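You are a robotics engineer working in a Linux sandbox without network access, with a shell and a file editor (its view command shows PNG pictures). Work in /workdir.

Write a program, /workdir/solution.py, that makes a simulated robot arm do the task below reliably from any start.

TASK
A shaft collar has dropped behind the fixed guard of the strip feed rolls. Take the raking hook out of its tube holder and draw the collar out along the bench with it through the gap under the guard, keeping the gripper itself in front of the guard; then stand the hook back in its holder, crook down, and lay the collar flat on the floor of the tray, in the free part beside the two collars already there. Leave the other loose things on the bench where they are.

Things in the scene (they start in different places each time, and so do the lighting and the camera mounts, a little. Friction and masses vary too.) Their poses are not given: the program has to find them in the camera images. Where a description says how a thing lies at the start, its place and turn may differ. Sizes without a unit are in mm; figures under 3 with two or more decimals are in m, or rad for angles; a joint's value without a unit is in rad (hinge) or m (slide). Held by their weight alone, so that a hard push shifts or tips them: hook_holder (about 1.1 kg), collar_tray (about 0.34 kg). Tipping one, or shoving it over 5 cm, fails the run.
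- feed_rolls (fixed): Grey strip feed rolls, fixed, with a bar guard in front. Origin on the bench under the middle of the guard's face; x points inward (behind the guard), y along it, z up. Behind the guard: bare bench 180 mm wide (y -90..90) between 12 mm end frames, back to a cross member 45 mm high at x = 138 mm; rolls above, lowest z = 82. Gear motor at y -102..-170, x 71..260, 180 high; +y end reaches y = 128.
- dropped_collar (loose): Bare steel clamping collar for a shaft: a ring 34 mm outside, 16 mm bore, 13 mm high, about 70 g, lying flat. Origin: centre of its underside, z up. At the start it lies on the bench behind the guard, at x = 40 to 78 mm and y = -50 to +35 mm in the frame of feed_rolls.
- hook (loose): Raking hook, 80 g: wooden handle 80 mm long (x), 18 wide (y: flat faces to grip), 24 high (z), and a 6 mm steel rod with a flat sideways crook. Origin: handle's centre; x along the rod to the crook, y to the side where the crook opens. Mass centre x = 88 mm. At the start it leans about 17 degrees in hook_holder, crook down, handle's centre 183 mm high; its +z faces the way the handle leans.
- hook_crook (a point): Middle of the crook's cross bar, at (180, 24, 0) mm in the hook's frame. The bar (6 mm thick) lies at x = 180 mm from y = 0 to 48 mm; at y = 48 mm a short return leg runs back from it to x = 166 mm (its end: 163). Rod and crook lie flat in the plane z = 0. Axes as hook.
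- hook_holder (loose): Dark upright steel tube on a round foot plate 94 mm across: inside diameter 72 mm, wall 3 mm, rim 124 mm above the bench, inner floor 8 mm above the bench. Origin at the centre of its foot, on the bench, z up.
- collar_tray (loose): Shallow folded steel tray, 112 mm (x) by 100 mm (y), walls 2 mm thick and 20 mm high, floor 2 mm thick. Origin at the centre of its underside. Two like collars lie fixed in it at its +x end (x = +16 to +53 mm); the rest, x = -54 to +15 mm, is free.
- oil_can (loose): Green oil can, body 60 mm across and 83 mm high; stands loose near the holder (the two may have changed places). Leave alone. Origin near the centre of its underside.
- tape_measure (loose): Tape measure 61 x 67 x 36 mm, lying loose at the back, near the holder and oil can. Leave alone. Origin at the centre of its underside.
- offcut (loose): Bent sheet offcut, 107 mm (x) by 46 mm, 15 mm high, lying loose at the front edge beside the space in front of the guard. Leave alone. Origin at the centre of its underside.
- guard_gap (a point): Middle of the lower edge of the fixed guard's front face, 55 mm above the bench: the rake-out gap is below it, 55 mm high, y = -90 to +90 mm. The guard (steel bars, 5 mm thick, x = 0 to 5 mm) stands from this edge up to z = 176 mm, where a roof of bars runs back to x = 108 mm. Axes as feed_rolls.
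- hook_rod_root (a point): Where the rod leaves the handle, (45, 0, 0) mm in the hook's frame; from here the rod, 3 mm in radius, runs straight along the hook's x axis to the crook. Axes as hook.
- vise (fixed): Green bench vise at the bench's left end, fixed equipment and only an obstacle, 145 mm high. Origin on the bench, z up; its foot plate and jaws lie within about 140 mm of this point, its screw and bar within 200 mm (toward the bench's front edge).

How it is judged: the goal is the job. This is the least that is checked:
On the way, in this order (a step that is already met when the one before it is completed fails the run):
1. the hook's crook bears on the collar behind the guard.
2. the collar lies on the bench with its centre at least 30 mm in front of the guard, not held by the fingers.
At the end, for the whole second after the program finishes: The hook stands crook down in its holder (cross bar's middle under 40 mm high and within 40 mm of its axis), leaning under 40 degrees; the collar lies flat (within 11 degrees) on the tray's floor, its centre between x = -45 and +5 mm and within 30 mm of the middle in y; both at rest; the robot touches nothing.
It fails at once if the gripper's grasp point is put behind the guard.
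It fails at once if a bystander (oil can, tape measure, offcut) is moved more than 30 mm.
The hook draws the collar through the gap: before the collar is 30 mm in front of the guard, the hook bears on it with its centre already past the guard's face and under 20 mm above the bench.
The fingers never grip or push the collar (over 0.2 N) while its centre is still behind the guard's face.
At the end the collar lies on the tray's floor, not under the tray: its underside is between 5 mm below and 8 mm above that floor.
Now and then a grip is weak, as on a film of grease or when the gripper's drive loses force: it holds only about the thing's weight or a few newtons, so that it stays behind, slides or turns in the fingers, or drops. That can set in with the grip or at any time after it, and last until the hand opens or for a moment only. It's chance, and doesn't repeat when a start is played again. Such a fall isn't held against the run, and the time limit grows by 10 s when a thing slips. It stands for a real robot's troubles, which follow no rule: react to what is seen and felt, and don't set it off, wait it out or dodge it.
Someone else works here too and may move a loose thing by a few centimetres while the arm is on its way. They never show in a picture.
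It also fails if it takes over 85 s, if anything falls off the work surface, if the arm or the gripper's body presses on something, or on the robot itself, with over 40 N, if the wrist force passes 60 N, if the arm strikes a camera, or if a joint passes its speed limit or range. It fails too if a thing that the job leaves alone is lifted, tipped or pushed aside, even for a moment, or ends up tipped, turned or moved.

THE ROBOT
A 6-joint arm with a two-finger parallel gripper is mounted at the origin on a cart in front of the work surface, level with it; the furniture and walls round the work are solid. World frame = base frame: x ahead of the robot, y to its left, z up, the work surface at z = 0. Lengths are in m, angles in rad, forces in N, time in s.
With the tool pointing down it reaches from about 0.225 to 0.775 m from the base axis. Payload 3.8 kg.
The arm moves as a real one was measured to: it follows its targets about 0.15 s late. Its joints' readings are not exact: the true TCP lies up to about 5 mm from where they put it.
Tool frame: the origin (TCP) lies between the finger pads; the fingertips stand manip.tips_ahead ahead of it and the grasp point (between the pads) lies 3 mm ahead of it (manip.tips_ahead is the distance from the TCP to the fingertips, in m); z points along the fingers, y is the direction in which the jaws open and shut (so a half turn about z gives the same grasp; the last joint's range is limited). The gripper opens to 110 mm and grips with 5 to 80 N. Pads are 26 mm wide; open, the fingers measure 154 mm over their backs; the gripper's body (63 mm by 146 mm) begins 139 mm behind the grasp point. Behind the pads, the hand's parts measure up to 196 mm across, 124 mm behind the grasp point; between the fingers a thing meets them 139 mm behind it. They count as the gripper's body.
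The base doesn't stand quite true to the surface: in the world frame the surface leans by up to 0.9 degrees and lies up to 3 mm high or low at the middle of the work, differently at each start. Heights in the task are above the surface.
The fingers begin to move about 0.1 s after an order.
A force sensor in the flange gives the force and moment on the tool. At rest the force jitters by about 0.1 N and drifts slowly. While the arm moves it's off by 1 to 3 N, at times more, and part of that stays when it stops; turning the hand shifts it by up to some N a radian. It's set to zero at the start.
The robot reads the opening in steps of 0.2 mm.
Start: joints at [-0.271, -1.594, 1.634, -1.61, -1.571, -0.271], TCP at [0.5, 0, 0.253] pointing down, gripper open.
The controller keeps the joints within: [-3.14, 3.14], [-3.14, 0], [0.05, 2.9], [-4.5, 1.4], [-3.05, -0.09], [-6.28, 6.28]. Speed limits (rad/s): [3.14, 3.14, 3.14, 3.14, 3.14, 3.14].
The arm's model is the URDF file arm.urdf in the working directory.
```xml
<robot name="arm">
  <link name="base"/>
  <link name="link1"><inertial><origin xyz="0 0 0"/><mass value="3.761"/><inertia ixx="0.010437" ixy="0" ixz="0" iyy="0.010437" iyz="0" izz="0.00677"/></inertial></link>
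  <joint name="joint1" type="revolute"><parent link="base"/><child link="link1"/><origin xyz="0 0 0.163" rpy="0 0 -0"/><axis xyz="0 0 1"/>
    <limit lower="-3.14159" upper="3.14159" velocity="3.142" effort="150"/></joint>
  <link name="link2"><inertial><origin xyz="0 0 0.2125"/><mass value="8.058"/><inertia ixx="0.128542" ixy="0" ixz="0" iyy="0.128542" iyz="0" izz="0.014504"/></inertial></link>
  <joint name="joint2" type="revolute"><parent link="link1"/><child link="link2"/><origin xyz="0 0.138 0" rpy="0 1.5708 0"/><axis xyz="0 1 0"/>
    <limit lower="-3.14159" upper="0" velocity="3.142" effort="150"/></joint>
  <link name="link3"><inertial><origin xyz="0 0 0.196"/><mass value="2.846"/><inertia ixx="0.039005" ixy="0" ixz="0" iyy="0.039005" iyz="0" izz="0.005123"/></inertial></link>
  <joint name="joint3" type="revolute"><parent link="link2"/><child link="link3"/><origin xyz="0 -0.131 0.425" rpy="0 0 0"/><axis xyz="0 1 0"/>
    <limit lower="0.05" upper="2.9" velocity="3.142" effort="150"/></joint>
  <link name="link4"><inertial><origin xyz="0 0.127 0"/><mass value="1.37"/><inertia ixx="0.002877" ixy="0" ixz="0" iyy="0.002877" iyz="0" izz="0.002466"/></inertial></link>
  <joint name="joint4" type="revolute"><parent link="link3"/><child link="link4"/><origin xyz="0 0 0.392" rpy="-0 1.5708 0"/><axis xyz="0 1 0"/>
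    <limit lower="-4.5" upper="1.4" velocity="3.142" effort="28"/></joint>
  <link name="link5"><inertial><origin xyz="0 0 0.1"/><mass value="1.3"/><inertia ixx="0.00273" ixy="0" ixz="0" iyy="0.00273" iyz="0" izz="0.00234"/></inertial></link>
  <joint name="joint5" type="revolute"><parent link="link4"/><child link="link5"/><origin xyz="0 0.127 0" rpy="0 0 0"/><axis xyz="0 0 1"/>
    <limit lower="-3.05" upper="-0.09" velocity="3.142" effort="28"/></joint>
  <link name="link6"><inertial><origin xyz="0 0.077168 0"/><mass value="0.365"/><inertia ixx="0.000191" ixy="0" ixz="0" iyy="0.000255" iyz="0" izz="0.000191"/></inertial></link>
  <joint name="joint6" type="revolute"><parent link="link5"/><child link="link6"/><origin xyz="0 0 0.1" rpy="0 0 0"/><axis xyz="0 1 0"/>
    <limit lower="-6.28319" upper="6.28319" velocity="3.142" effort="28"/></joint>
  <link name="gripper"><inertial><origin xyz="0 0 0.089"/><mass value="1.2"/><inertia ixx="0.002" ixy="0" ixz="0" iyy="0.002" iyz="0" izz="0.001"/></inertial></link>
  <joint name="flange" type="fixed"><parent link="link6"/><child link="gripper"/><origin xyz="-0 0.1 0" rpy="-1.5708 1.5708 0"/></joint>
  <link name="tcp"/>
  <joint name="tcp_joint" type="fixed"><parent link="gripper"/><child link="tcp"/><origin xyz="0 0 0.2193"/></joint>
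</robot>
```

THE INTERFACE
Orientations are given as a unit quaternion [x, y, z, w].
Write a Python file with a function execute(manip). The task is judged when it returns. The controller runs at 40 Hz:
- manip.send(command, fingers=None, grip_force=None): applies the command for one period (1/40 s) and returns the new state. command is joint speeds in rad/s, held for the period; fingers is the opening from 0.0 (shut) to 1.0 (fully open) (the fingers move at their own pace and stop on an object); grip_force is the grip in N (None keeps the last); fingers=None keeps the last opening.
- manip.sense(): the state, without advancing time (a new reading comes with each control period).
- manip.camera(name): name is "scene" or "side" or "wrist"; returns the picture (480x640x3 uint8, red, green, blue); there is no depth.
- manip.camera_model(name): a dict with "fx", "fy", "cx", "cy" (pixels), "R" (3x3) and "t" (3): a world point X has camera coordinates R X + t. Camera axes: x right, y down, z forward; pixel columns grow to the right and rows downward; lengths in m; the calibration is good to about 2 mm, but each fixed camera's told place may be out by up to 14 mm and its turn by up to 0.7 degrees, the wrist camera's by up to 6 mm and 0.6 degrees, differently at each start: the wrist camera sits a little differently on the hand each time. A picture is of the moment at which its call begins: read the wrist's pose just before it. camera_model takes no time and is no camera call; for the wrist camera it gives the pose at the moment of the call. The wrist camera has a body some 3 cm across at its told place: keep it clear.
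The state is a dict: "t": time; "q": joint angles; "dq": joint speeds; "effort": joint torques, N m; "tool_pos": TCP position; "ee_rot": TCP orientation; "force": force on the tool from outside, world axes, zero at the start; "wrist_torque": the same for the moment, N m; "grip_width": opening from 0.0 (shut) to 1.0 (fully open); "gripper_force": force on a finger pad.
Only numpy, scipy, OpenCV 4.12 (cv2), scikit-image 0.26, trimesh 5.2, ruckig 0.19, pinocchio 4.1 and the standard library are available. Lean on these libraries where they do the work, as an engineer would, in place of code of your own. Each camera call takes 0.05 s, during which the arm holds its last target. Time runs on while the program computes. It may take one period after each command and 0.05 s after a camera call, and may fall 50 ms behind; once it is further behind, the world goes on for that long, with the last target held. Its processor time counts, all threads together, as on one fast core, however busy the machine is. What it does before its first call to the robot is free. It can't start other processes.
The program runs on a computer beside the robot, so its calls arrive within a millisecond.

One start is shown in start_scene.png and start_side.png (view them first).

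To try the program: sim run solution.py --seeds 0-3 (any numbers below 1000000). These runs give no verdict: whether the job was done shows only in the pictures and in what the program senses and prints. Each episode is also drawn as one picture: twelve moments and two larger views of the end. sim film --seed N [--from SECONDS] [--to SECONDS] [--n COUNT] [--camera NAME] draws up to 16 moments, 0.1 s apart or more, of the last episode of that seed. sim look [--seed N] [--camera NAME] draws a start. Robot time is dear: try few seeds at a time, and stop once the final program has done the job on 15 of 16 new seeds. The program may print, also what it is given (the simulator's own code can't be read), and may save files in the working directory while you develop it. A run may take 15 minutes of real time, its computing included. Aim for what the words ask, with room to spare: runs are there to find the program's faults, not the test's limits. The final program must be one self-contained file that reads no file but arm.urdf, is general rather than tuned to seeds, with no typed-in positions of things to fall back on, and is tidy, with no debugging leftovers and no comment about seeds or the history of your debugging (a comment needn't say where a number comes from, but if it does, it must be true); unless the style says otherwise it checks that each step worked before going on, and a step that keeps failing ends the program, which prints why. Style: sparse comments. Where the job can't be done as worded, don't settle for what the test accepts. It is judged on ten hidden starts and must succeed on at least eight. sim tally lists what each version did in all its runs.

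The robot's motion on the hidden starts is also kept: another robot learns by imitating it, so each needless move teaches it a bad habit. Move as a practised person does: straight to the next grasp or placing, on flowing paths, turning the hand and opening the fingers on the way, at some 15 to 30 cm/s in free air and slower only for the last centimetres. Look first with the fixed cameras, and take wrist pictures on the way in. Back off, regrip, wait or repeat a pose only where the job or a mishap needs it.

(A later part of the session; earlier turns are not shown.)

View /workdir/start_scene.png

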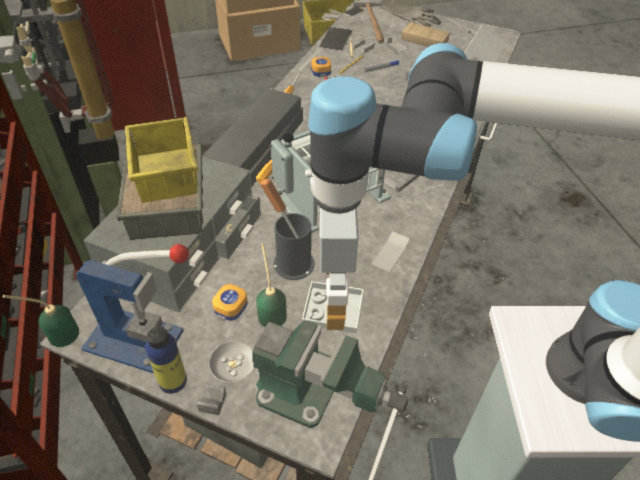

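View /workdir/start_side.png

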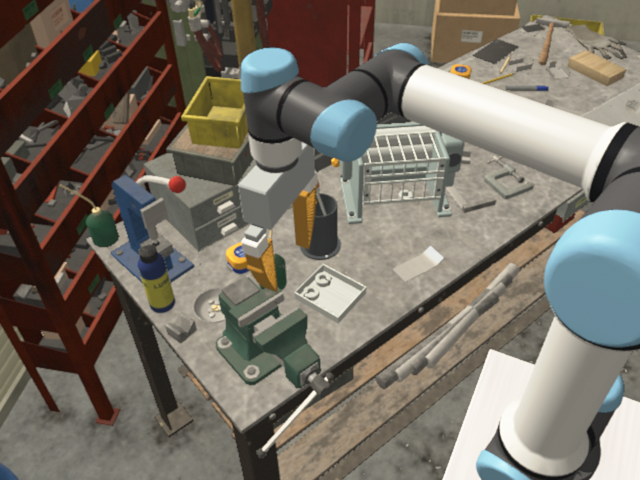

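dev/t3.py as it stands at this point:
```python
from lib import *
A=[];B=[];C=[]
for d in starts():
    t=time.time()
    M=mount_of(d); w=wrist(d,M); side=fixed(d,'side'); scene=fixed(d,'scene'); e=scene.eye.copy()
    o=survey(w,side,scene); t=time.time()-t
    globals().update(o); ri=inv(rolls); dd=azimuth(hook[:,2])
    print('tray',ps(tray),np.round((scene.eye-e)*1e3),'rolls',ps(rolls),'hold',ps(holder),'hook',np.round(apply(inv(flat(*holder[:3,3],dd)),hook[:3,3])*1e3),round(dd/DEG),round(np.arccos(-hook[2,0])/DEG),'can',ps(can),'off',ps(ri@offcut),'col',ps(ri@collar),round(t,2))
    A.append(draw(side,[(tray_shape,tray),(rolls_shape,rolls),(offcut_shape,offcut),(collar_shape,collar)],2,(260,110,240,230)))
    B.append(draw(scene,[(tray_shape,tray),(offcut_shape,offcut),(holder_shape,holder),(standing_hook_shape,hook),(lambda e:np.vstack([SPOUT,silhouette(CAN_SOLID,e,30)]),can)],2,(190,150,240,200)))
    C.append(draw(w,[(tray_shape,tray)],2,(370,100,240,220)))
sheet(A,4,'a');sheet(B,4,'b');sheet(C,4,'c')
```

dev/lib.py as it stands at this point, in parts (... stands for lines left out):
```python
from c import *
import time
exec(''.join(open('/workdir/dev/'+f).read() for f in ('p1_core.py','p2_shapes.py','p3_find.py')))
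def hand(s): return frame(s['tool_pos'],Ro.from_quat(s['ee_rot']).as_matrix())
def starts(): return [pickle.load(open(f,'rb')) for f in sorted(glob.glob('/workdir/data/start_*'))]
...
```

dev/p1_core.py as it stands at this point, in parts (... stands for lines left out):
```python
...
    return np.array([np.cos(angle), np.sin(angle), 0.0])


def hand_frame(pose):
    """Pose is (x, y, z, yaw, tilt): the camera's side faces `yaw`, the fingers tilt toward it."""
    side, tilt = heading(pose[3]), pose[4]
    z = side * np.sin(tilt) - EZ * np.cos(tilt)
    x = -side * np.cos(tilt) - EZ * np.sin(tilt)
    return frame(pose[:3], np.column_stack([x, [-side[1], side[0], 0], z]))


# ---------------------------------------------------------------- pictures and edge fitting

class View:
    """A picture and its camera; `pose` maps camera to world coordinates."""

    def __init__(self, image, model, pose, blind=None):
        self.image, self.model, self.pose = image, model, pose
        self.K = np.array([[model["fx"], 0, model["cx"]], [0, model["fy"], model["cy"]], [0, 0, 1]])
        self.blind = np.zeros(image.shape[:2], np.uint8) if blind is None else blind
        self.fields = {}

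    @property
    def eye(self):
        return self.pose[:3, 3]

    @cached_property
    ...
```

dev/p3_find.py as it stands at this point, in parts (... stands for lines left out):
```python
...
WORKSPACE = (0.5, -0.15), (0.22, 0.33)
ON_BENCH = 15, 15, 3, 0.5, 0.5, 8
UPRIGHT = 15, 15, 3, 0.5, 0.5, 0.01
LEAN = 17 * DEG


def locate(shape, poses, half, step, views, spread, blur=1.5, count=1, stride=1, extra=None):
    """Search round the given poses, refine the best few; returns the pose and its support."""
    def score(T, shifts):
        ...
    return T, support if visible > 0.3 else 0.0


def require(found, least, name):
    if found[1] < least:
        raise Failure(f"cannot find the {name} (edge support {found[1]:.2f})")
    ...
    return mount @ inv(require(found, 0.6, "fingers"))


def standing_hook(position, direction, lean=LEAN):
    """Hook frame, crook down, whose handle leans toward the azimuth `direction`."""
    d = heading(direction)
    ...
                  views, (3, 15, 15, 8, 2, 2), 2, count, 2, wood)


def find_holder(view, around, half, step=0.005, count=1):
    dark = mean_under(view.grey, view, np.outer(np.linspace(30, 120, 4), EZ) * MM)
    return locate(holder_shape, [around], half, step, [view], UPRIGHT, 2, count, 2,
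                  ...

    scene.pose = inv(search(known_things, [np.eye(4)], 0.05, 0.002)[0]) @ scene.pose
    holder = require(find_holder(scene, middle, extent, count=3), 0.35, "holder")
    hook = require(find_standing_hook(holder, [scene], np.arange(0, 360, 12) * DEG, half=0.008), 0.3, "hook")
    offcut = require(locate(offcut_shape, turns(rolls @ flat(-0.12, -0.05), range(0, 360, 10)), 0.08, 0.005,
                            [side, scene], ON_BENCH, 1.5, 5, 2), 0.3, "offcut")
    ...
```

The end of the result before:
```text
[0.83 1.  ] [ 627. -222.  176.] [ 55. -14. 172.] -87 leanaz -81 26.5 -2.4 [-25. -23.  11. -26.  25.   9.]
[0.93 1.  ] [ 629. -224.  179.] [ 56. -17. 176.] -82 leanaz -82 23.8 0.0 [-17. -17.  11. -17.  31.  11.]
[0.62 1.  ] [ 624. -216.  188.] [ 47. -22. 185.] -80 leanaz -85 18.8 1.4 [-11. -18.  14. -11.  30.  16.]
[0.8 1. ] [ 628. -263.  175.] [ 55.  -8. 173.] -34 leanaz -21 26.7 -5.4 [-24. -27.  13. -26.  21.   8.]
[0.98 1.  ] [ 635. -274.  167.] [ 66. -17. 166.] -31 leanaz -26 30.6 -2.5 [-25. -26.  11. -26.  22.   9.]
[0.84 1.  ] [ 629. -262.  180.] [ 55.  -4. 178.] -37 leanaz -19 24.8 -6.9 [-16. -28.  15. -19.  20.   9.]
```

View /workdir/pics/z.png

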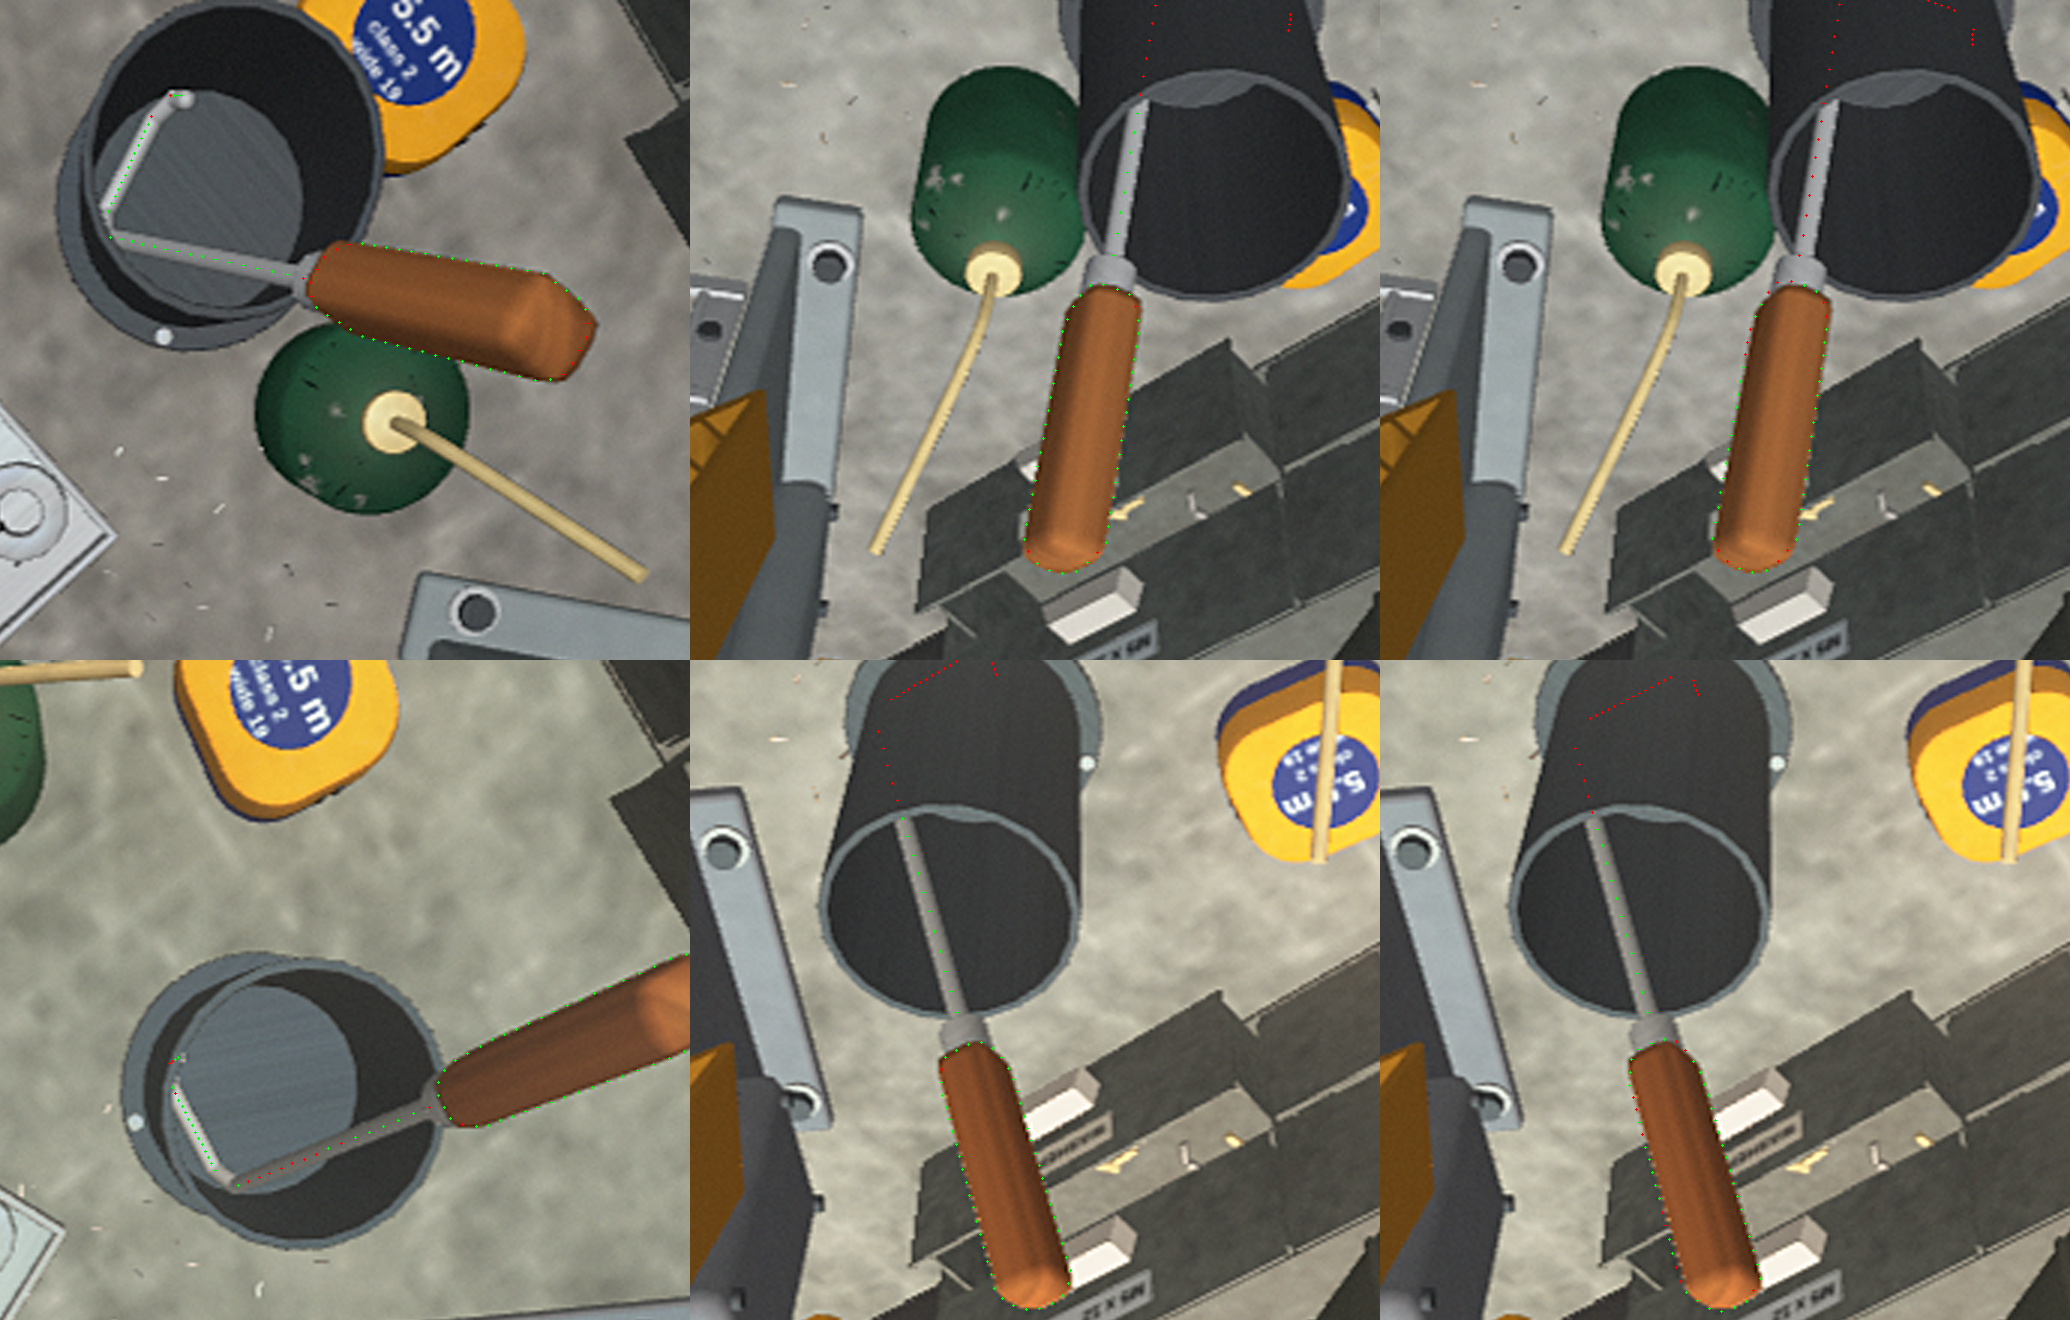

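```bash
cd /workdir/dev; python - <<'E'
s=open('p1_core.py').read()
i=s.index('def hand_frame'); j=s.index('# ------',i)
s=s[:i]+'''def hand_frame(pose):
    """Pose is (x, y, z, yaw, tilt, roll): the camera's side faces `yaw`, the fingers tilt toward it."""
    return frame(pose[:3], pin.rpy.rpyToMatrix(pose[5], np.pi - pose[4], pose[3]))


def hand_pose(T, near_yaw):
    yaw, tilt = near_yaw + wrap(azimuth(-T[:, 0]) - near_yaw), np.arcsin(-T[2, 0])
    return np.array([*T[:3, 3], yaw, tilt, np.arctan2(-T[2, 1], -T[2, 2])])


def hook_frame(yaw, swing, side, point, place):
    """The hook swung up from hanging toward `yaw`, its crook opening to the left (side +1) or
    right (-1), with its own `point` at the world position `place`."""
    x, y = heading(yaw) * np.sin(swing) - EZ * np.cos(swing), side * heading(yaw + np.pi / 2)
    return frame(place, np.column_stack([x, y, np.cross(x, y)])) @ frame(-np.asarray(point))


def shifted(pose, by):
    return pose + np.r_[by, 0, 0, 0]


'''+s[j:]
open('p1_core.py','w').write(s)
s=open('p3_find.py').read()
s=s.replace("LEAN = 17 * DEG\n","")
i=s.index('def locate'); j=s.index('def require')
s=s[:i]+'''def locate(shape, poses, half, step, views, spread, blur=1.5, count=1, stride=1, extra=None, axes=None):
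    """Search round the given poses, refine the best few; returns the pose and its edge support."""
    def scorer(blur, stride):
        def score(T, shifts):
            edges = sum(edge_score(shape, T, view, shifts, blur, stride) for view in views) / len(views)
            return edges + extra(T, shifts) if extra else edges
        return score

    fits = []
    for T in search(scorer(blur, stride), poses, half, step, count):
        T = search(scorer(0.8, 1), [T], min(half, step) if np.isscalar(half) else step, step / 4)[0]
        fits.append(fit(shape, T, spread, views, (4, 3, 2), axes))
    T, support, visible = max(fits, key=lambda f: f[1] * f[2])
    return T, support if visible > 0.3 else 0.0


'''+s[j:]
i=s.index('def standing_hook('); j=s.index('def find_holder')
s=s[:i]+'''def wood_under_handle(views):
    return lambda T, shifts: sum(mean_under(v.wood, v, HANDLE_CORE)(T, shifts) for v in views) / len(views)


def find_standing_hook(holder, view, directions, leans=(25,), sides=(-1,), half=0.0):
    """The hook at rest in the holder: crook on the floor, rod against the rim."""
    def pose(direction, lean, side):
        contact = apply(flat(*holder[:3, 3], direction), (0.030, 0.014 * side, 0.124))
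        on_rod = (0.18 - 0.113 / np.cos(lean)) * EX
        T = hook_frame(direction + np.pi, lean, side, on_rod, contact)
        return frame(contact, pin.exp3(heading(direction) * 4 * DEG * side)) @ frame(-contact) @ T

    poses = [pose(d, lean * DEG, side) for side in sides for lean in leans for d in directions]
    return locate(standing_hook_shape, poses, half, 0.003, [view], (3, 4, 2, 2, 2, 3), 2, 3, 2,
                  wood_under_handle([view]), lambda T: flat(*apply(T, 0.055 * EX), azimuth(T[:, 2])))


'''+s[j:]
s=s.replace("find_standing_hook(holder, [scene], np.arange(0, 360, 12) * DEG, half=0.008)","find_standing_hook(holder, scene, np.arange(0, 360, 6) * DEG, (18, 25), half=0.003)")
open('p3_find.py','w').write(s)
E
cat > p4_arm.py <<'E'
# ---------------------------------------------------------------- the arm

FREE_SPEED, ACCELERATION = 0.28, 0.8
TURN_SPEED, TURN_ACCELERATION = 1.7, 3.5
JOINT_SPEED = 2.7
FULL_OPENING = 110
BUMP_FORCE = 18


def progress(length, angle, speed, least_time=0.0):
    """Share of a move that is done after each control period."""
    length, angle = max(length, 1e-4), max(angle, 1e-4)
    given, trajectory = InputParameter(1), Trajectory(1)
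    given.target_position = [1.0]
    given.max_velocity = [min(speed / length, TURN_SPEED / angle)]
    given.max_acceleration = [min(ACCELERATION / length, TURN_ACCELERATION / angle)]
    given.max_jerk = [given.max_acceleration[0] / 0.15]
    Ruckig(1).calculate(given, trajectory)
    count = int(np.ceil(max(trajectory.duration, least_time) / DT))
    return np.array([trajectory.at_time(t)[0][0] for t in np.linspace(0, trajectory.duration, count + 1)])


def arc(start, end, share, rise):
    return start + np.outer(share, end - start) + np.outer(4 * share * (1 - share) * rise, np.r_[EZ, 0, 0, 0])


class Arm:
    """Plays a queue of hand-pose increments; moves that overlap in time add up to flowing paths."""

    def __init__(self, manip):
        self.manip = manip
        self.model = pin.buildModelFromUrdf("arm.urdf")
        self.data, self.tcp = self.model.createData(), self.model.getFrameId("tcp")
        self.state = manip.sense()
        self.q = np.array(self.state["q"])
        self.pose = hand_pose(self.tool, 0.0)
        self.queue = np.zeros((0, 6))
        self.tick = 0
        self.fingers, self.grip_force = FULL_OPENING, 40
        self.least_opening = None
        self.usual_force = np.array(self.state["force"])

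    @property
    def tool(self):
        return frame(self.state["tool_pos"], Rotation.from_quat(self.state["ee_rot"]).as_matrix())

    @property
    def opening(self):
        return FULL_OPENING * self.state["grip_width"]

    @property
    def goal(self):
        return self.pose + self.queue.sum(axis=0)

    def solve(self, q, pose, iterations=2):
        target = hand_frame(pose)
        for _ in range(iterations):
            J = pin.computeFrameJacobian(self.model, self.data, q, self.tcp, pin.LOCAL_WORLD_ALIGNED)
            now = self.data.oMf[self.tcp]
            error = np.r_[target[:3, 3] - now.translation, pin.log3(target[:3, :3] @ now.rotation.T)]
            q = q + np.linalg.solve(J.T @ J + 1e-6 * np.eye(6), J.T @ error)
        return q

    def allowed(self, q, margin):
        return np.all((q > self.model.lowerPositionLimit + margin) & (q < self.model.upperPositionLimit - margin))

    def reaches(self, pose):
        q = self.q
        for between in np.linspace(self.pose, pose, 12):
            q = self.solve(q, between, 3)
            if not self.allowed(q, 0.2) or q[2] > 2.65:
                return False
        return True

    def add(self, increments, start):
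        missing = start + len(increments) - len(self.queue)
        self.queue = np.vstack([self.queue, np.zeros((max(missing, 0), 6))])
        self.queue[start:start + len(increments)] += increments

    def move(self, goal, speed=FREE_SPEED, blend=0.0, rise=0.0):
        """Queue a move that begins `blend` seconds before the last ends; returns the tick of its end."""
        start = self.goal
        length = np.linalg.norm(np.diff(arc(start, goal, np.linspace(0, 1, 9), rise)[:, :3], axis=0), axis=1).sum()
        path = arc(start, goal, progress(length, np.linalg.norm((goal - start)[3:]), speed), rise)
        self.add(np.diff(path, axis=0), max(0, len(self.queue) - min(round(blend / DT), len(path) - 1)))
        return self.tick + len(self.queue)

    def steer(self, goal, within=0.6):
        """Bend the move under way toward a corrected goal."""
        change = goal - self.goal
        share = progress(np.linalg.norm(change[:3]), np.linalg.norm(change[3:]), FREE_SPEED,
                         min(within, len(self.queue) * DT))
        self.add(np.outer(np.diff(share), change), 0)

    def halt(self):
        """Stop where the arm really is, which is short of its target."""
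        self.queue = np.tile((hand_pose(self.tool, self.pose[3]) - self.pose) / 3, (3, 1))

    def step(self):
        change = self.queue[0] if len(self.queue) else np.zeros(6)
        q = self.solve(self.q, self.pose + change)
        share = min(1.0, JOINT_SPEED * DT / max(np.abs(q - self.q).max(), 1e-9))
        q = self.q + share * (q - self.q)
        if not self.allowed(q, 0.03):
            raise Failure("the move would leave the joint range")
        self.pose = self.pose + share * change
        if share < 1:
            self.queue[:1] *= 1 - share
        else:
            self.queue, self.tick = self.queue[1:], self.tick + 1
        self.state = self.manip.send((q - self.q) / DT, self.fingers / FULL_OPENING, self.grip_force)
        self.q = q
        pace.reset()

        jolt = self.state["force"] - self.usual_force
        self.usual_force = self.usual_force + 0.06 * jolt
        if np.linalg.norm(jolt) > BUMP_FORCE:
            self.usual_force = np.array(self.state["force"])
            self.halt()
            raise Mishap("bumped into something")
        if self.least_opening and self.opening < self.least_opening:
            self.least_opening = None
            raise Mishap("the load slipped out of the fingers")

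    def run(self, until=None, left=0.0, touch=None):
        """Play the queue up to a tick, or until `left` seconds remain. Halts and returns True
        if the force changes by `touch` newtons on the way."""
        before = self.usual_force
        while len(self.queue) * DT > left and (until is None or self.tick < until):
            self.step()
            if touch and np.linalg.norm(self.state["force"] - before) > touch:
                self.halt()
                return True
        return False

    def wait(self, seconds, touch=None):
        self.add(np.zeros((round(seconds / DT), 6)), len(self.queue))
        return self.run(touch=touch)

    def grip(self, force):
        """Close the fingers and return their opening in mm once they have stopped."""
        self.fingers, self.grip_force = 0, force
        widths = []
        while len(widths) < 8 or (np.ptp(widths[-3:]) > 0.3 and len(widths) < 60):
            self.step()
            widths.append(self.opening)
        return self.opening

    def release(self, opening):
        self.fingers, self.least_opening = opening, None
        for _ in range(20):
            self.step()
            if self.opening > opening - 5:
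                break


'''
E
sed -i '$d' p4_arm.py
cat > p5_job.py <<'E'
# ---------------------------------------------------------------- the job

GRIP_SWING = 38 * DEG       # angle between the fingers and the hook's rod
RAKE_SWINGS = 26 * DEG, 52 * DEG
SEAT = np.array([160, 24, 0]) * MM      # the collar's centre when it sits in the crook
CROOK_CLEAR, CROOK_DOWN = 0.024, 0.005  # heights of the crook over the collar and when raking
HOOK_OPENING, COLLAR_OPENING = 46, 58
TIP_HEIGHT = 0.003
TRIES = 4


def hook_grip(swing, side):
    """The hook's frame in the tool frame."""
    x, y = np.array([-np.sin(swing), 0, np.cos(swing)]), side * EY
    return frame((0, 0, 0), np.column_stack([x, y, np.cross(x, y)]))


class Job:
    def __init__(self, manip):
        self.manip, self.arm = manip, Arm(manip)
        model = manip.camera_model("wrist")
        image = manip.camera("wrist")
        side, scene = (View(manip.camera(name), manip.camera_model(name), told_pose(manip.camera_model(name)))
                       for name in ("side", "scene"))
        self.mount = calibrate_wrist(image, model, inv(self.arm.tool) @ told_pose(model), self.arm.opening)
        self.where = survey(self.wrist_view(image, model), side, scene)
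        self.fixed = dict(side=side, scene=scene)
        self.held = None
        self.in_hand = None
        pace.step = self.arm.step

    # ---- seeing

    def wrist_view(self, image, model):
        tool = self.arm.tool
        view = View(image, model, tool @ self.mount)
        view.hide([apply(tool, solid) for solid in finger_solids(self.arm.opening)])
        return view

    def look(self):
        self.arm.state = self.manip.sense()
        view = self.wrist_view(self.manip.camera("wrist"), self.manip.camera_model("wrist"))
        pace.reset()
        return view

    def tool_in(self, view):
        return view.pose @ inv(self.mount)

    def update(self, name, found, least):
        if found[1] >= least:
            self.where[name] = found[0]
        return found[1] >= least

    def see_holder(self, view):
        before = self.where["holder"]
        seen = self.update("holder", find_holder(view, before, 0.055, 0.004, 2), 0.5)
        self.where["hook"] = self.where["holder"] @ inv(before) @ self.where["hook"]
        return seen

    def see_rolls(self, view, half):
        return self.update("rolls", locate(rolls_shape, [self.where["rolls"]], half, 0.002, [view],
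                                           (8, 8, 5, 0.5, 0.5, 2), 1.5, 2), 0.6)

    def see_flat(self, name, shape, view, least):
        return self.update(name, locate(shape, turns(self.where[name], range(-24, 25, 6)), 0.05, 0.004,
                                        [view], ON_BENCH, 2, 2, 2), least)

    def see_collar(self, view, half=0.05):
        rolls = self.where["rolls"]
        view.hide([apply(rolls, solid) for solid in GUARD_SOLIDS], 1)
        if self.held == "hook":
            hook = self.tool_in(view) @ self.in_hand
            view.hide([apply(hook, box(xs, ys, (-3, 3))) for xs, ys in
                       (((40, 183), (-3, 3)), ((177, 183), (0, 51)), ((163, 183), (45, 51)))], 1)
        x, y, _ = apply(inv(rolls), self.where["collar"][:3, 3])
        return self.update("collar", find_collar([view], rolls @ flat(x, y), half), 0.6)

    def see_hook_in_hand(self, view):
        tool = self.tool_in(view)
        spread = 3, 1, 3, 1, 3, 0.7
        T, support, _ = fit(hook_shape, tool @ self.in_hand, spread, [view], (8, 4, 2))
        if fit(lambda eye: CROOK, T, [0.01] * 6, [view], (2,))[1] < 0.5 or support < 0.5:
            poses = [tool @ frame(rotation=pin.exp3(EY * turn * DEG)) @ self.in_hand @ frame(slide * MM * EX)
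                     for turn in np.arange(-30, 60, 1.5) for slide in range(-10, 41, 5)]
            T, support = locate(hook_shape, poses, 0, 0.001, [view], spread, 2.5, 5, 2)
            if support < 0.5:
                raise Mishap("the hook has turned in the fingers")
        self.in_hand = inv(tool) @ T

    # ---- planning

    def obstacles(self, *ignored):
        return np.vstack([apply(self.where[name], points) for name, points in OBSTACLE_POINTS.items()
                          if name not in ignored and name != self.held])

    def clearances(self, poses, points, opening=None, loaded=True):
        """Distance from the hand and its load to the nearest of the points, for each pose."""
        parts = [(np.eye(4), hand_boxes(opening or max(self.arm.fingers, self.arm.opening)))]
        if self.held and loaded:
            parts.append((self.in_hand, HOOK_BOXES if self.held == "hook" else COLLAR_BOXES))
        gaps = []
        for pose in poses:
            pace()
            tool = hand_frame(pose)
            gaps.append(min(box_distance(boxes, apply(inv(tool @ T), points)) for T, boxes in parts))
        return np.array(gaps)

    def best(self, options, poses_of, cost_of, points, **hand):
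        """The option whose own cost plus its shortfall of 25 mm clearance is least."""
        chosen, lowest = None, np.inf
        for option in sorted(options, key=cost_of):
            if cost_of(option) >= lowest:
                break
            poses = poses_of(option)
            cost = cost_of(option) + max(0, 1 - self.clearances(poses, points, **hand).min() / 0.025) ** 2
            if cost < lowest and self.arm.reaches(poses[-1]):
                chosen, lowest = option, cost
        if chosen is None:
            raise Failure("no pose within reach")
        return chosen

    def travel(self, goal, blend=0.3):
        """Go to the goal on the flattest arc that keeps clear of everything."""
        start, points = self.arm.goal, self.obstacles()
        share = np.linspace(0, 1, 21)
        ends = self.clearances([start, goal], points)
        wanted = np.minimum(0.025, np.minimum(0.8 * ends[0] + 0.06 * share, 0.8 * ends[1] + 0.06 * (1 - share)))
        shortfalls = {}
        for rise in np.arange(0, 0.17, 0.02):
            shortfalls[rise] = np.max(wanted - self.clearances(arc(start, goal, share, rise), points))
            if shortfalls[rise] <= 0:
                break
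        return self.arm.move(goal, blend=blend, rise=min(shortfalls, key=shortfalls.get))

    def holding_at(self, T, yaw=None):
        """Hand pose that puts the held thing at T."""
        return hand_pose(T @ inv(self.in_hand), self.arm.goal[3] if yaw is None else yaw)

    @property
    def side(self):
        return np.sign(self.in_hand[1, 1])

    @property
    def swing(self):
        return np.arctan2(-self.in_hand[0, 0], self.in_hand[2, 0])

    def collar_place(self):
        return apply(inv(self.where["rolls"]), self.where["collar"][:3, 3])

    def facing_guard(self):
        now = self.arm.goal[3]
        return now + wrap(azimuth(self.where["rolls"][:, 0]) - now)

    # ---- taking the hook

    def take_hook(self):
        arm, where = self.arm, self.where
        self.in_hand = hook_grip(GRIP_SWING, -1)
        inward = azimuth(where["rolls"][:, 0])
        yaw = self.holding_at(where["hook"])[3]
        yaw = min(yaw + 2 * np.pi * np.arange(-1, 2), key=lambda y: abs(y - arm.goal[3]) + abs(y - inward))

        def grasp(back=0.0):
            return hand_pose(where["hook"] @ inv(self.in_hand) @ frame(-back * EZ), yaw)

        def see(view):
            direction = azimuth(-where["hook"][:, 0])
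            return self.see_holder(view) and self.update("hook", find_standing_hook(
                where["holder"], view, direction + np.arange(-35, 25, 4) * DEG, (17, 21, 25)), 0.5)

        begin = arm.tick
        end = self.travel(grasp(0.085))
        arm.run(until=begin + 0.3 * (end - begin))
        arm.fingers = HOOK_OPENING + 20
        arm.run(left=0.9)
        if see(self.look()):
            arm.steer(grasp(0.085))
        arm.run(left=0.1)
        arm.move(grasp(0.06), 0.06, blend=0.2)
        arm.run(left=0.4)
        if not see(self.look()):
            raise Mishap("the hook is not where it was")
        arm.fingers = HOOK_OPENING
        arm.steer(grasp(0.06), 0.2)
        arm.move(grasp(), 0.14, blend=0.2)
        if arm.run(left=0.05, touch=8):
            raise Mishap("touched something while reaching for the hook")
        if not 15 < arm.grip(70) < 21:
            raise Mishap("missed the hook's handle")
        self.held, arm.least_opening = "hook", 12
        crook = apply(hand_frame(arm.goal) @ self.in_hand, CROOK_MIDDLE)
        arm.move(shifted(arm.goal, apply(where["holder"], 0.155 * EZ) - crook), 0.22)

    # ---- raking

    def rake_pose(self, seat, turn, pitch, height, across=0.0):
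        """Hand pose with the crook's seat over a place given in the frame of the rolls."""
        rolls, yaw = self.where["rolls"], self.facing_guard() + turn
        place = apply(rolls, (seat[0], seat[1], height)) + 0.02 * np.cos(pitch * DEG) * heading(yaw)
        return self.holding_at(hook_frame(yaw, (90 - pitch) * DEG, self.side, CROOK_MIDDLE + across * EY, place), yaw)

    def rake_poses(self, plan):
        """Poses to look from, to enter by, over and behind the collar, and at the end of the pull."""
        out, turn = plan
        collar, along = self.collar_place(), heading(turn)
        behind = collar + 0.011 * along
        entry = behind - along * max(behind[0] + 0.04, 0.05) / along[0]
        low = np.clip(np.arctan2(0.019, max(behind[0] + 0.025, 0.01)) / DEG, 9, 16)
        return dict(view=self.rake_pose(entry - 0.02 * along, turn, 14, 0.15, 0.005),
                    entry=self.rake_pose(entry, turn, 16, CROOK_CLEAR + 0.006, 0.005),
                    over=self.rake_pose(behind, turn, low, CROOK_CLEAR, 0.005),
                    down=self.rake_pose(behind, turn, 16, CROOK_DOWN, 0.005),
                    out=self.rake_pose(out, turn, 21, CROOK_DOWN))

    def plan_rake(self):
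        """Where to leave the collar, and how far to turn the hook, to stay clear of the other things."""
        collar = self.collar_place()
        points = np.vstack([self.obstacles("rolls"), apply(self.where["rolls"], BAY_POINTS)])

        def poses(plan):
            stops = self.rake_poses(plan)
            grasp = self.over_collar(apply(self.where["rolls"], plan[0]), self.facing_guard(), 0)
            if self.clearances([grasp], self.obstacles(), COLLAR_OPENING, False)[0] < 0.012:
                return [shifted(grasp, -0.1 * EZ)]
            return [stops["entry"], *np.linspace(stops["down"], stops["out"], 5)]

        def cost(plan):
            slant = azimuth(collar - plan[0])
            return 0.4 * slant ** 2 + 0.6 * (slant - plan[1]) ** 2

        outs = [np.array([-0.06, y, 0]) for y in np.arange(-0.04, 0.061, 0.01)]
        plans = [(out, turn) for out in outs
                 for turn in {np.clip(azimuth(collar - out), -limit * DEG, limit * DEG) for limit in (6, 15)}]
        return self.best(plans, poses, cost, points)

    def rake(self):
        arm = self.arm
        lifted = arm.tick + len(arm.queue)
        plan = self.plan_rake()
        arrival = self.travel(self.rake_poses(plan)["view"], blend=0.2)
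        arm.run(until=lifted + 10)
        self.check_grip(self.look())
        arm.run(left=0.5)
        arm.move(self.rake_poses(plan)["entry"], 0.2, blend=0.4)
        arm.run(until=arrival)
        view = self.look()
        self.check_grip(view)
        if not self.see_rolls(view, 0.014):
            raise Mishap("cannot make out the guard")
        self.see_flat("offcut", offcut_shape, view, 0.7)
        self.see_collar(view)
        plan = self.plan_rake()
        arm.steer(self.rake_poses(plan)["entry"])

        arm.run(left=0.1)
        view = self.look()
        self.check_grip(view)
        self.see_rolls(view, 0.004)
        arm.steer(self.rake_poses(plan)["entry"], 0.2)
        arm.move(self.rake_poses(plan)["over"], 0.16, blend=0.25)
        if arm.run(left=0.35, touch=6):
            raise Mishap("the hook caught on the way in")
        view = self.look()
        self.see_collar(view)
        stops = self.rake_poses(plan)
        arm.steer(stops["over"], 0.2)
        arm.run(left=0.05, touch=6)
        arm.move(stops["down"], 0.05, blend=0.1)
        arm.wait(0.2, touch=6)
        self.look()
        arm.move(stops["out"], 0.11)
        if arm.run(touch=12):
            raise Mishap("the hook caught on the way out")
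        self.where["collar"] = self.where["rolls"] @ frame(plan[0])
        arm.move(shifted(arm.goal, 0.004 * heading(arm.goal[3]) + 0.04 * EZ), 0.15)
        arm.run(left=0.2)
        if not self.see_collar(self.look(), 0.03) or self.collar_place()[0] > -0.04:
            raise Mishap("the collar did not come out")

    def check_grip(self, view):
        self.see_hook_in_hand(view)
        if not RAKE_SWINGS[0] < self.swing < RAKE_SWINGS[1]:
            raise Mishap("the hook has turned too far to rake with")

    # ---- putting the hook back

    def stow_hook(self):
        arm, where = self.arm, self.where

        def pose(yaw, height, forward=0.0):
            place = apply(where["holder"], height * EZ) + forward * heading(yaw)
            return self.holding_at(hook_frame(yaw, 13 * DEG, self.side, CROOK_MIDDLE, place), yaw)

        now = arm.goal[3]
        yaw = self.best(now + np.arange(-60, 61, 15) * DEG, lambda y: [pose(y, 0.15), pose(y, 0.012, 0.007)],
                        lambda y: 0.2 * (y - now) ** 2, self.obstacles("holder"), opening=HOOK_OPENING)
        self.travel(pose(yaw, 0.155), blend=0.3)
        arm.run(left=0.8)
        view = self.look()
        self.see_hook_in_hand(view)
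        self.see_holder(view)
        arm.steer(pose(yaw, 0.155))
        arm.run(left=0.05)
        view = self.look()
        self.see_hook_in_hand(view)
        if not self.see_holder(view):
            raise Mishap("cannot make out the holder")
        arm.steer(pose(yaw, 0.15), 0.2)
        arm.move(pose(yaw, 0.03, 0.005), 0.18, blend=0.15)
        arm.move(pose(yaw, 0.012, 0.007), 0.04, blend=0.25)
        arm.wait(0.1, touch=6)
        where["hook"] = arm.tool @ self.in_hand
        if apply(inv(where["holder"]) @ where["hook"], CROOK_MIDDLE)[2] > 0.03:
            raise Mishap("the hook did not go down into the holder")
        arm.release(HOOK_OPENING)
        self.held = None
        arm.move(shifted(arm.goal, -0.07 * hand_frame(arm.goal)[:3, 2]), 0.2)

    # ---- the collar

    def over_collar(self, place, yaw, height):
        return np.r_[place + (self.manip.tips_ahead + TIP_HEIGHT + height) * EZ, yaw, 0, 0]

    def take_collar(self):
        arm, where = self.arm, self.where

        def pose(yaw, height):
            return self.over_collar(where["collar"][:3, 3], yaw, height)

        inward = self.facing_guard()
        yaw = self.best(inward + np.arange(-90, 91, 10) * DEG, lambda y: [pose(y, 0.05), pose(y, 0)],
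                        lambda y: 0.3 * (y - inward) ** 2, self.obstacles(), opening=COLLAR_OPENING)
        clear = arm.tick + len(arm.queue)
        self.travel(pose(yaw, 0.09), blend=0.25)
        arm.move(pose(yaw, 0.03), 0.14, blend=0.35)
        arm.run(until=clear + 8)
        arm.fingers = COLLAR_OPENING
        arm.run(left=0.35)
        view = self.look()
        if not self.see_collar(view):
            raise Mishap("the collar is not where it was")
        arm.steer(pose(yaw, 0.03), 0.2)
        arm.move(pose(yaw, 0), 0.06, blend=0.15)
        arm.wait(0.1, touch=5)
        if not 31 < arm.grip(40) < 38:
            raise Mishap("missed the collar")
        self.held, arm.least_opening = "collar", 26
        self.in_hand = frame((self.manip.tips_ahead + TIP_HEIGHT) * EZ, pin.exp3(np.pi * EY))
        arm.move(shifted(arm.goal, 0.04 * EZ), 0.2)

    def lay_collar(self):
        arm, where = self.arm, self.where

        def pose(yaw, height):
            return self.over_collar(apply(where["tray"], (-0.02, 0, 0.002)), yaw, height)

        now = arm.goal[3]
        square = now + wrap(azimuth(where["tray"][:, 0]) - now)
        yaw = self.best(square + np.arange(-90, 91, 15) * DEG, lambda y: [pose(y, 0.05), pose(y, 0)],
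                        lambda y: 0.05 * (y - now) ** 2 + 0.2 * np.sin(y - square) ** 2,
                        self.obstacles("tray"), opening=46)
        self.travel(pose(yaw, 0.05), blend=0.3)
        arm.run(left=0.35)
        if not self.see_flat("tray", tray_shape, self.look(), 0.45):
            raise Mishap("cannot make out the tray")
        arm.steer(pose(yaw, 0.05), 0.3)
        arm.move(pose(yaw, 0.008), 0.14, blend=0.2)
        arm.move(pose(yaw, -0.006), 0.025, blend=0.2)
        arm.wait(0.1, touch=4)
        arm.run()
        arm.release(46)
        self.held = None
        arm.move(shifted(arm.goal, 0.08 * EZ), 0.2)
        arm.wait(0.1)
        self.look()


def box_distance(boxes, points):
    outside = np.maximum(np.maximum(boxes[:, None, 0] - points, points - boxes[:, None, 1]), 0)
    return np.sqrt(np.einsum("bnk,bnk->bn", outside, outside).min())


def execute(manip):
    try:
        job = Job(manip)
        for step in (job.take_hook, job.rake, job.stow_hook, job.take_collar, job.lay_collar):
            step()
    except (Failure, Mishap) as error:
        print("Stopped:", error)
    finally:
        pace.step = None
E
cat > wrap.py <<'E'


# ---- recorder
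import pickle, sys
_LOG=dict(steps=[],fits=[],ev=[]); _execute=execute; _J=[None]
def _now(): return _J[0].arm.state['t'] if _J[0] and hasattr(_J[0],'arm') else 0
def _rec(name):
    f=globals()[name]
    def g(shape,*a,**k):
        r=f(shape,*a,**k); caller=sys._getframe(1).f_code.co_name
        if caller!='locate':
            views=a[3] if name=='locate' else a[2]
            _LOG['fits'].append((_now(),caller,r[0],r[1],[(v.image,v.model,v.pose,v.blind.copy(),shape(apply(inv(r[0]),v.eye))) for v in views]))
        return r
    globals()[name]=g
_rec('locate'); _rec('fit')
_step=Arm.step
def _s(self):
    try: _step(self)
    finally: _LOG['steps'].append((self.state,self.pose.copy(),self.fingers))
Arm.step=_s
def _meth(cls,n):
    f=getattr(cls,n)
    def g(self,*a,**k):
        if cls is Job: _J[0]=self
        t=_now()
        try: r=f(self,*a,**k)
        except Exception as e:
            _LOG['ev'].append((t,_now(),n,'EXC '+repr(e))); raise
        if n=='look': _LOG.setdefault('looks',[]).append((t,r.image,r.model,r.pose,self.arm.opening))
        elif n=='move': _LOG['ev'].append((t,t,n,(np.round(a[0][:3]*1e3),np.round(a[0][3:]/DEG),k.get('rise',0))))
        elif n=='see_hook_in_hand': _LOG['ev'].append((t,_now(),n,(np.round(self.in_hand[:3,3]*1e3,1),round(self.swing/DEG,1),np.round(apply(self.in_hand,CROOK_MIDDLE)*1e3,1))))
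        elif n=='halt': _LOG['ev'].append((t,t,n,np.round(self.tool[:3,3]*1e3,1)))
        else: _LOG['ev'].append((t,_now(),n,r))
        return r
    setattr(cls,n,g)
for n in vars(Job).copy():
    if n in ('__init__','look','plan_rake','see_hook_in_hand','travel') or n.startswith(('take_','rake','stow_','lay_','find_','recover','put_')) and 'pose' not in n: _meth(Job,n)
for n in ('move','halt','grip'): _meth(Arm,n)
def execute(manip):
    for v in _LOG.values(): v.clear()
    try: _execute(manip)
    finally:
        key='%.4f'%manip.camera_model('scene')['t'][0]
        _LOG['end']=[(manip.camera(c),manip.camera_model(c)) for c in ('side','scene','wrist')]; _LOG['mount']=[getattr(_J[0],'mount',None)]
        print('log',key,'t',round(_now(),1)); pickle.dump(_LOG,open('/workdir/data/run_%s.pkl'%key,'wb'))
E
cat > build.sh <<'E'
cd /workdir/dev; cat p1_core.py p2_shapes.py p3_find.py p4_arm.py p5_job.py > ../solution.py; cat ../solution.py wrap.py > rec.py
E
cat > show.py <<'E'
from lib import *
import sys
L=pickle.load(open('/workdir/data/run_%s.pkl'%sys.argv[1],'rb'))
t0,t1=(float(sys.argv[2]),float(sys.argv[3])) if len(sys.argv)>3 else (0.01,999)
rows=[(e[0],'%5.2f-%5.2f %s %s'%e) for e in L['ev']]+[(f[0],'%5.2f       fit %s %s q=%.2f'%(f[0],f[1],ps(f[2]),f[3])) for f in L['fits'] if f[1]!='see_hook_in_hand' or len(f[4][0][4])>30]
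for r in sorted(rows,key=lambda r:r[0]):
    if r[0]==0 or t0<=r[0]<=t1: print(r[1].replace('array','').replace('np.float64',''))
ims={}
for t,im,m,pose,op in L.get('looks',[]):
    if t0<=t<=t1: ims[pose.tobytes()]=[t,View(im,m,pose),[]]
for t,c,T,q,vs in L['fits']:
    for im,m,pose,blind,rows in vs:
        if t0<=t<=t1:
            e=ims.setdefault(pose.tobytes()+(b'' if m['fx']<500 else im[::40,::40].tobytes()),[t,View(im,m,pose),[]]); e[1].blind=blind if not e[2] else e[1].blind; e[2].append(((lambda e,r=rows:r),T))
out=[]
for t,v,items in sorted(ims.values(),key=lambda e:e[0]):
    o=draw(v,items,1); cv2.putText(o,'%.1f'%t,(5,20),0,.7,(0,255,255),2); out.append(o)
sheet(out[:15],3)
E
sed -i 's/^exec(.*/exec(open("\/workdir\/solution.py").read())/' lib.py; sh build.sh; python - <<'E'
from lib import *
p=np.array([0,0,0,.7,.4,.1]); T=hand_frame(p); print(T.round(3),hand_pose(T,0),hand_frame(np.zeros(6)).round(2))
E
OMP_NUM_THREADS=1 python t3.py | cut -c1-175; cd ..; sim run dev/rec.py --seeds 0
```

```text
[[-0.704 -0.611  0.361  0.   ]
 [-0.593  0.786  0.173  0.   ]
 [-0.389 -0.092 -0.916  0.   ]
 [ 0.     0.     0.     1.   ]] [0.  0.  0.  0.7 0.4 0.1] [[-1.  0.  0.  0.]
 [ 0.  1.  0.  0.]
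 [-0.  0. -1.  0.]
 [ 0.  0.  0.  1.]]
tray ( 462 -138  2.1   -2) [ -6. -16.   0.] rolls ( 426 -363 -0.3  -55) hold ( 587 -228 -0.8   -0) hook [ 55. -11. 174.] -31 26 can ( 628  -85 -1.0  -66) off (-118   -4  2.2  
tray ( 497 -131  4.0  -18) [16. -4.  0.] rolls ( 460 -340 -1.2  -71) hold ( 640 -170  0.5    0) hook [ 52.  -7. 182.] -96 19 can ( 607 -248  0.4  -96) off ( -89  -70  3.3  -31
tray ( 519 -173 -0.2  -32) [  8. -28.   0.] rolls ( 453 -364 -0.7  -71) hold ( 641 -137 -0.6   -0) hook [ 47.  -8. 182.] -75 19 can ( 604 -254 -0.9  -48) off (-111  -61 -0.7  
tray ( 512 -189  0.9   -6) [ 0. -8.  0.] rolls ( 443 -407 -0.7  -63) hold ( 624 -144 -0.5    0) hook [ 55. -10. 174.] -38 26 can ( 645 -282 -0.5  -30) off (-146  -21 -1.8  -30
tray ( 464 -118  1.8  -15) [0. 6. 0.] rolls ( 461 -364 -0.8  -67) hold ( 622 -131 -0.3    0) hook [ 51.  -6. 182.] -68 20 can ( 605 -244 -0.2  -24) off (-108  -66  1.1  -44) c
tray ( 491 -162  4.1  -23) [14.  4.  0.] rolls ( 462 -337 -0.9  -69) hold ( 644 -212  0.2    0) hook [ 59. -14. 174.] -38 26 can ( 643 -100  0.4  -90) off (-102  -68  4.8  -33
tray ( 522 -154  4.2  -23) [-12.  -8.   0.] rolls ( 449 -344  0.8  -71) hold ( 633 -261 -0.1    0) hook [ 59.  -7. 174.] -62 27 can ( 621 -113  0.0  -36) off (-102 -102  0.5  
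tray ( 487 -190  1.4  -44) [ 18. -16.   0.] rolls ( 471 -392 -0.9  -68) hold ( 600 -270 -0.4   -0) hook [ 58.  -9. 174.] -62 26 can ( 626 -107 -0.4  -60) off (-156  -91  1.8  
tray ( 475 -164  2.2  -45) [-4.  6.  0.] rolls ( 442 -358  0.0  -58) hold ( 626 -146 -0.6    0) hook [ 51.  -5. 182.] -68 20 can ( 612 -251 -0.3  -90) off (-127  -57  1.6  -58
tray ( 524 -207  2.2  -14) [ 12. -16.   0.] rolls ( 472 -395 -1.2  -57) hold ( 650  -96 -0.6    0) hook [ 57. -11. 174.] -26 26 can ( 640 -211 -0.7  -60) off (-146  -70  2.3  
tray ( 471 -116  2.0  -30) [14.  6.  0.] rolls ( 404 -339 -0.6  -71) hold ( 626 -241 -0.6    0) hook [ 56. -13. 174.] -32 26 can ( 636 -114 -0.8  -30) off ( -82  -56  1.8  -45
tray ( 484 -150  2.3  -22) [  4. -16.   0.] rolls ( 464 -373 -0.7  -68) hold ( 591 -243 -0.0   -0) hook [ 58. -11. 174.] -56 26 can ( 647 -115 -0.2  -30) off ( -90  -79  2.9  
tray ( 503 -152  3.0  -43) [ 6. -4.  0.] rolls ( 444 -343 -0.2  -68) hold ( 647 -228 -0.8    0) hook [ 55. -13. 174.] -32 26 can ( 623 -106 -0.9  -72) off (-116  -58  1.1  -39
tray ( 510 -166  3.5  -12) [12. -4.  0.] rolls ( 481 -397 -0.1  -66) hold ( 627 -271 -0.4    0) hook [ 56. -15. 174.] -2 26 can ( 609 -126 -0.5  -72) off (-166  -59  3.0  -24)
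tray ( 477 -125  1.7  -16) [  2. -20.   0.] rolls ( 427 -343 -0.7  -57) hold ( 587 -194 -0.7    0) hook [ 48.  -7. 182.] -80 19 can ( 646 -105 -1.0  -60) off (-118  -48  2.1  
tray ( 523 -194  0.7  -11) [ 14. -14.   0.] rolls ( 462 -368 -1.6  -71) hold ( 622 -264 -0.3   -0) hook [ 54. -11. 174.] -2 26 can ( 632 -114 -0.6  -48) off (-109  -87  0.6  -
seed 0: ran (19.8 s, 0.68 s of it while the program computed)
  peaks (forces smoothed over 0.04 s; joint_speed as a share of its limit): {'wrist_N': 2.6, 'joint_speed': 0.66}
  printed:
    Stopped: the collar is not where it was
    log 0.5119 t 18.4
seed 0 drawn, picture: /workdir/pics/film_21_0.png
1 run
```

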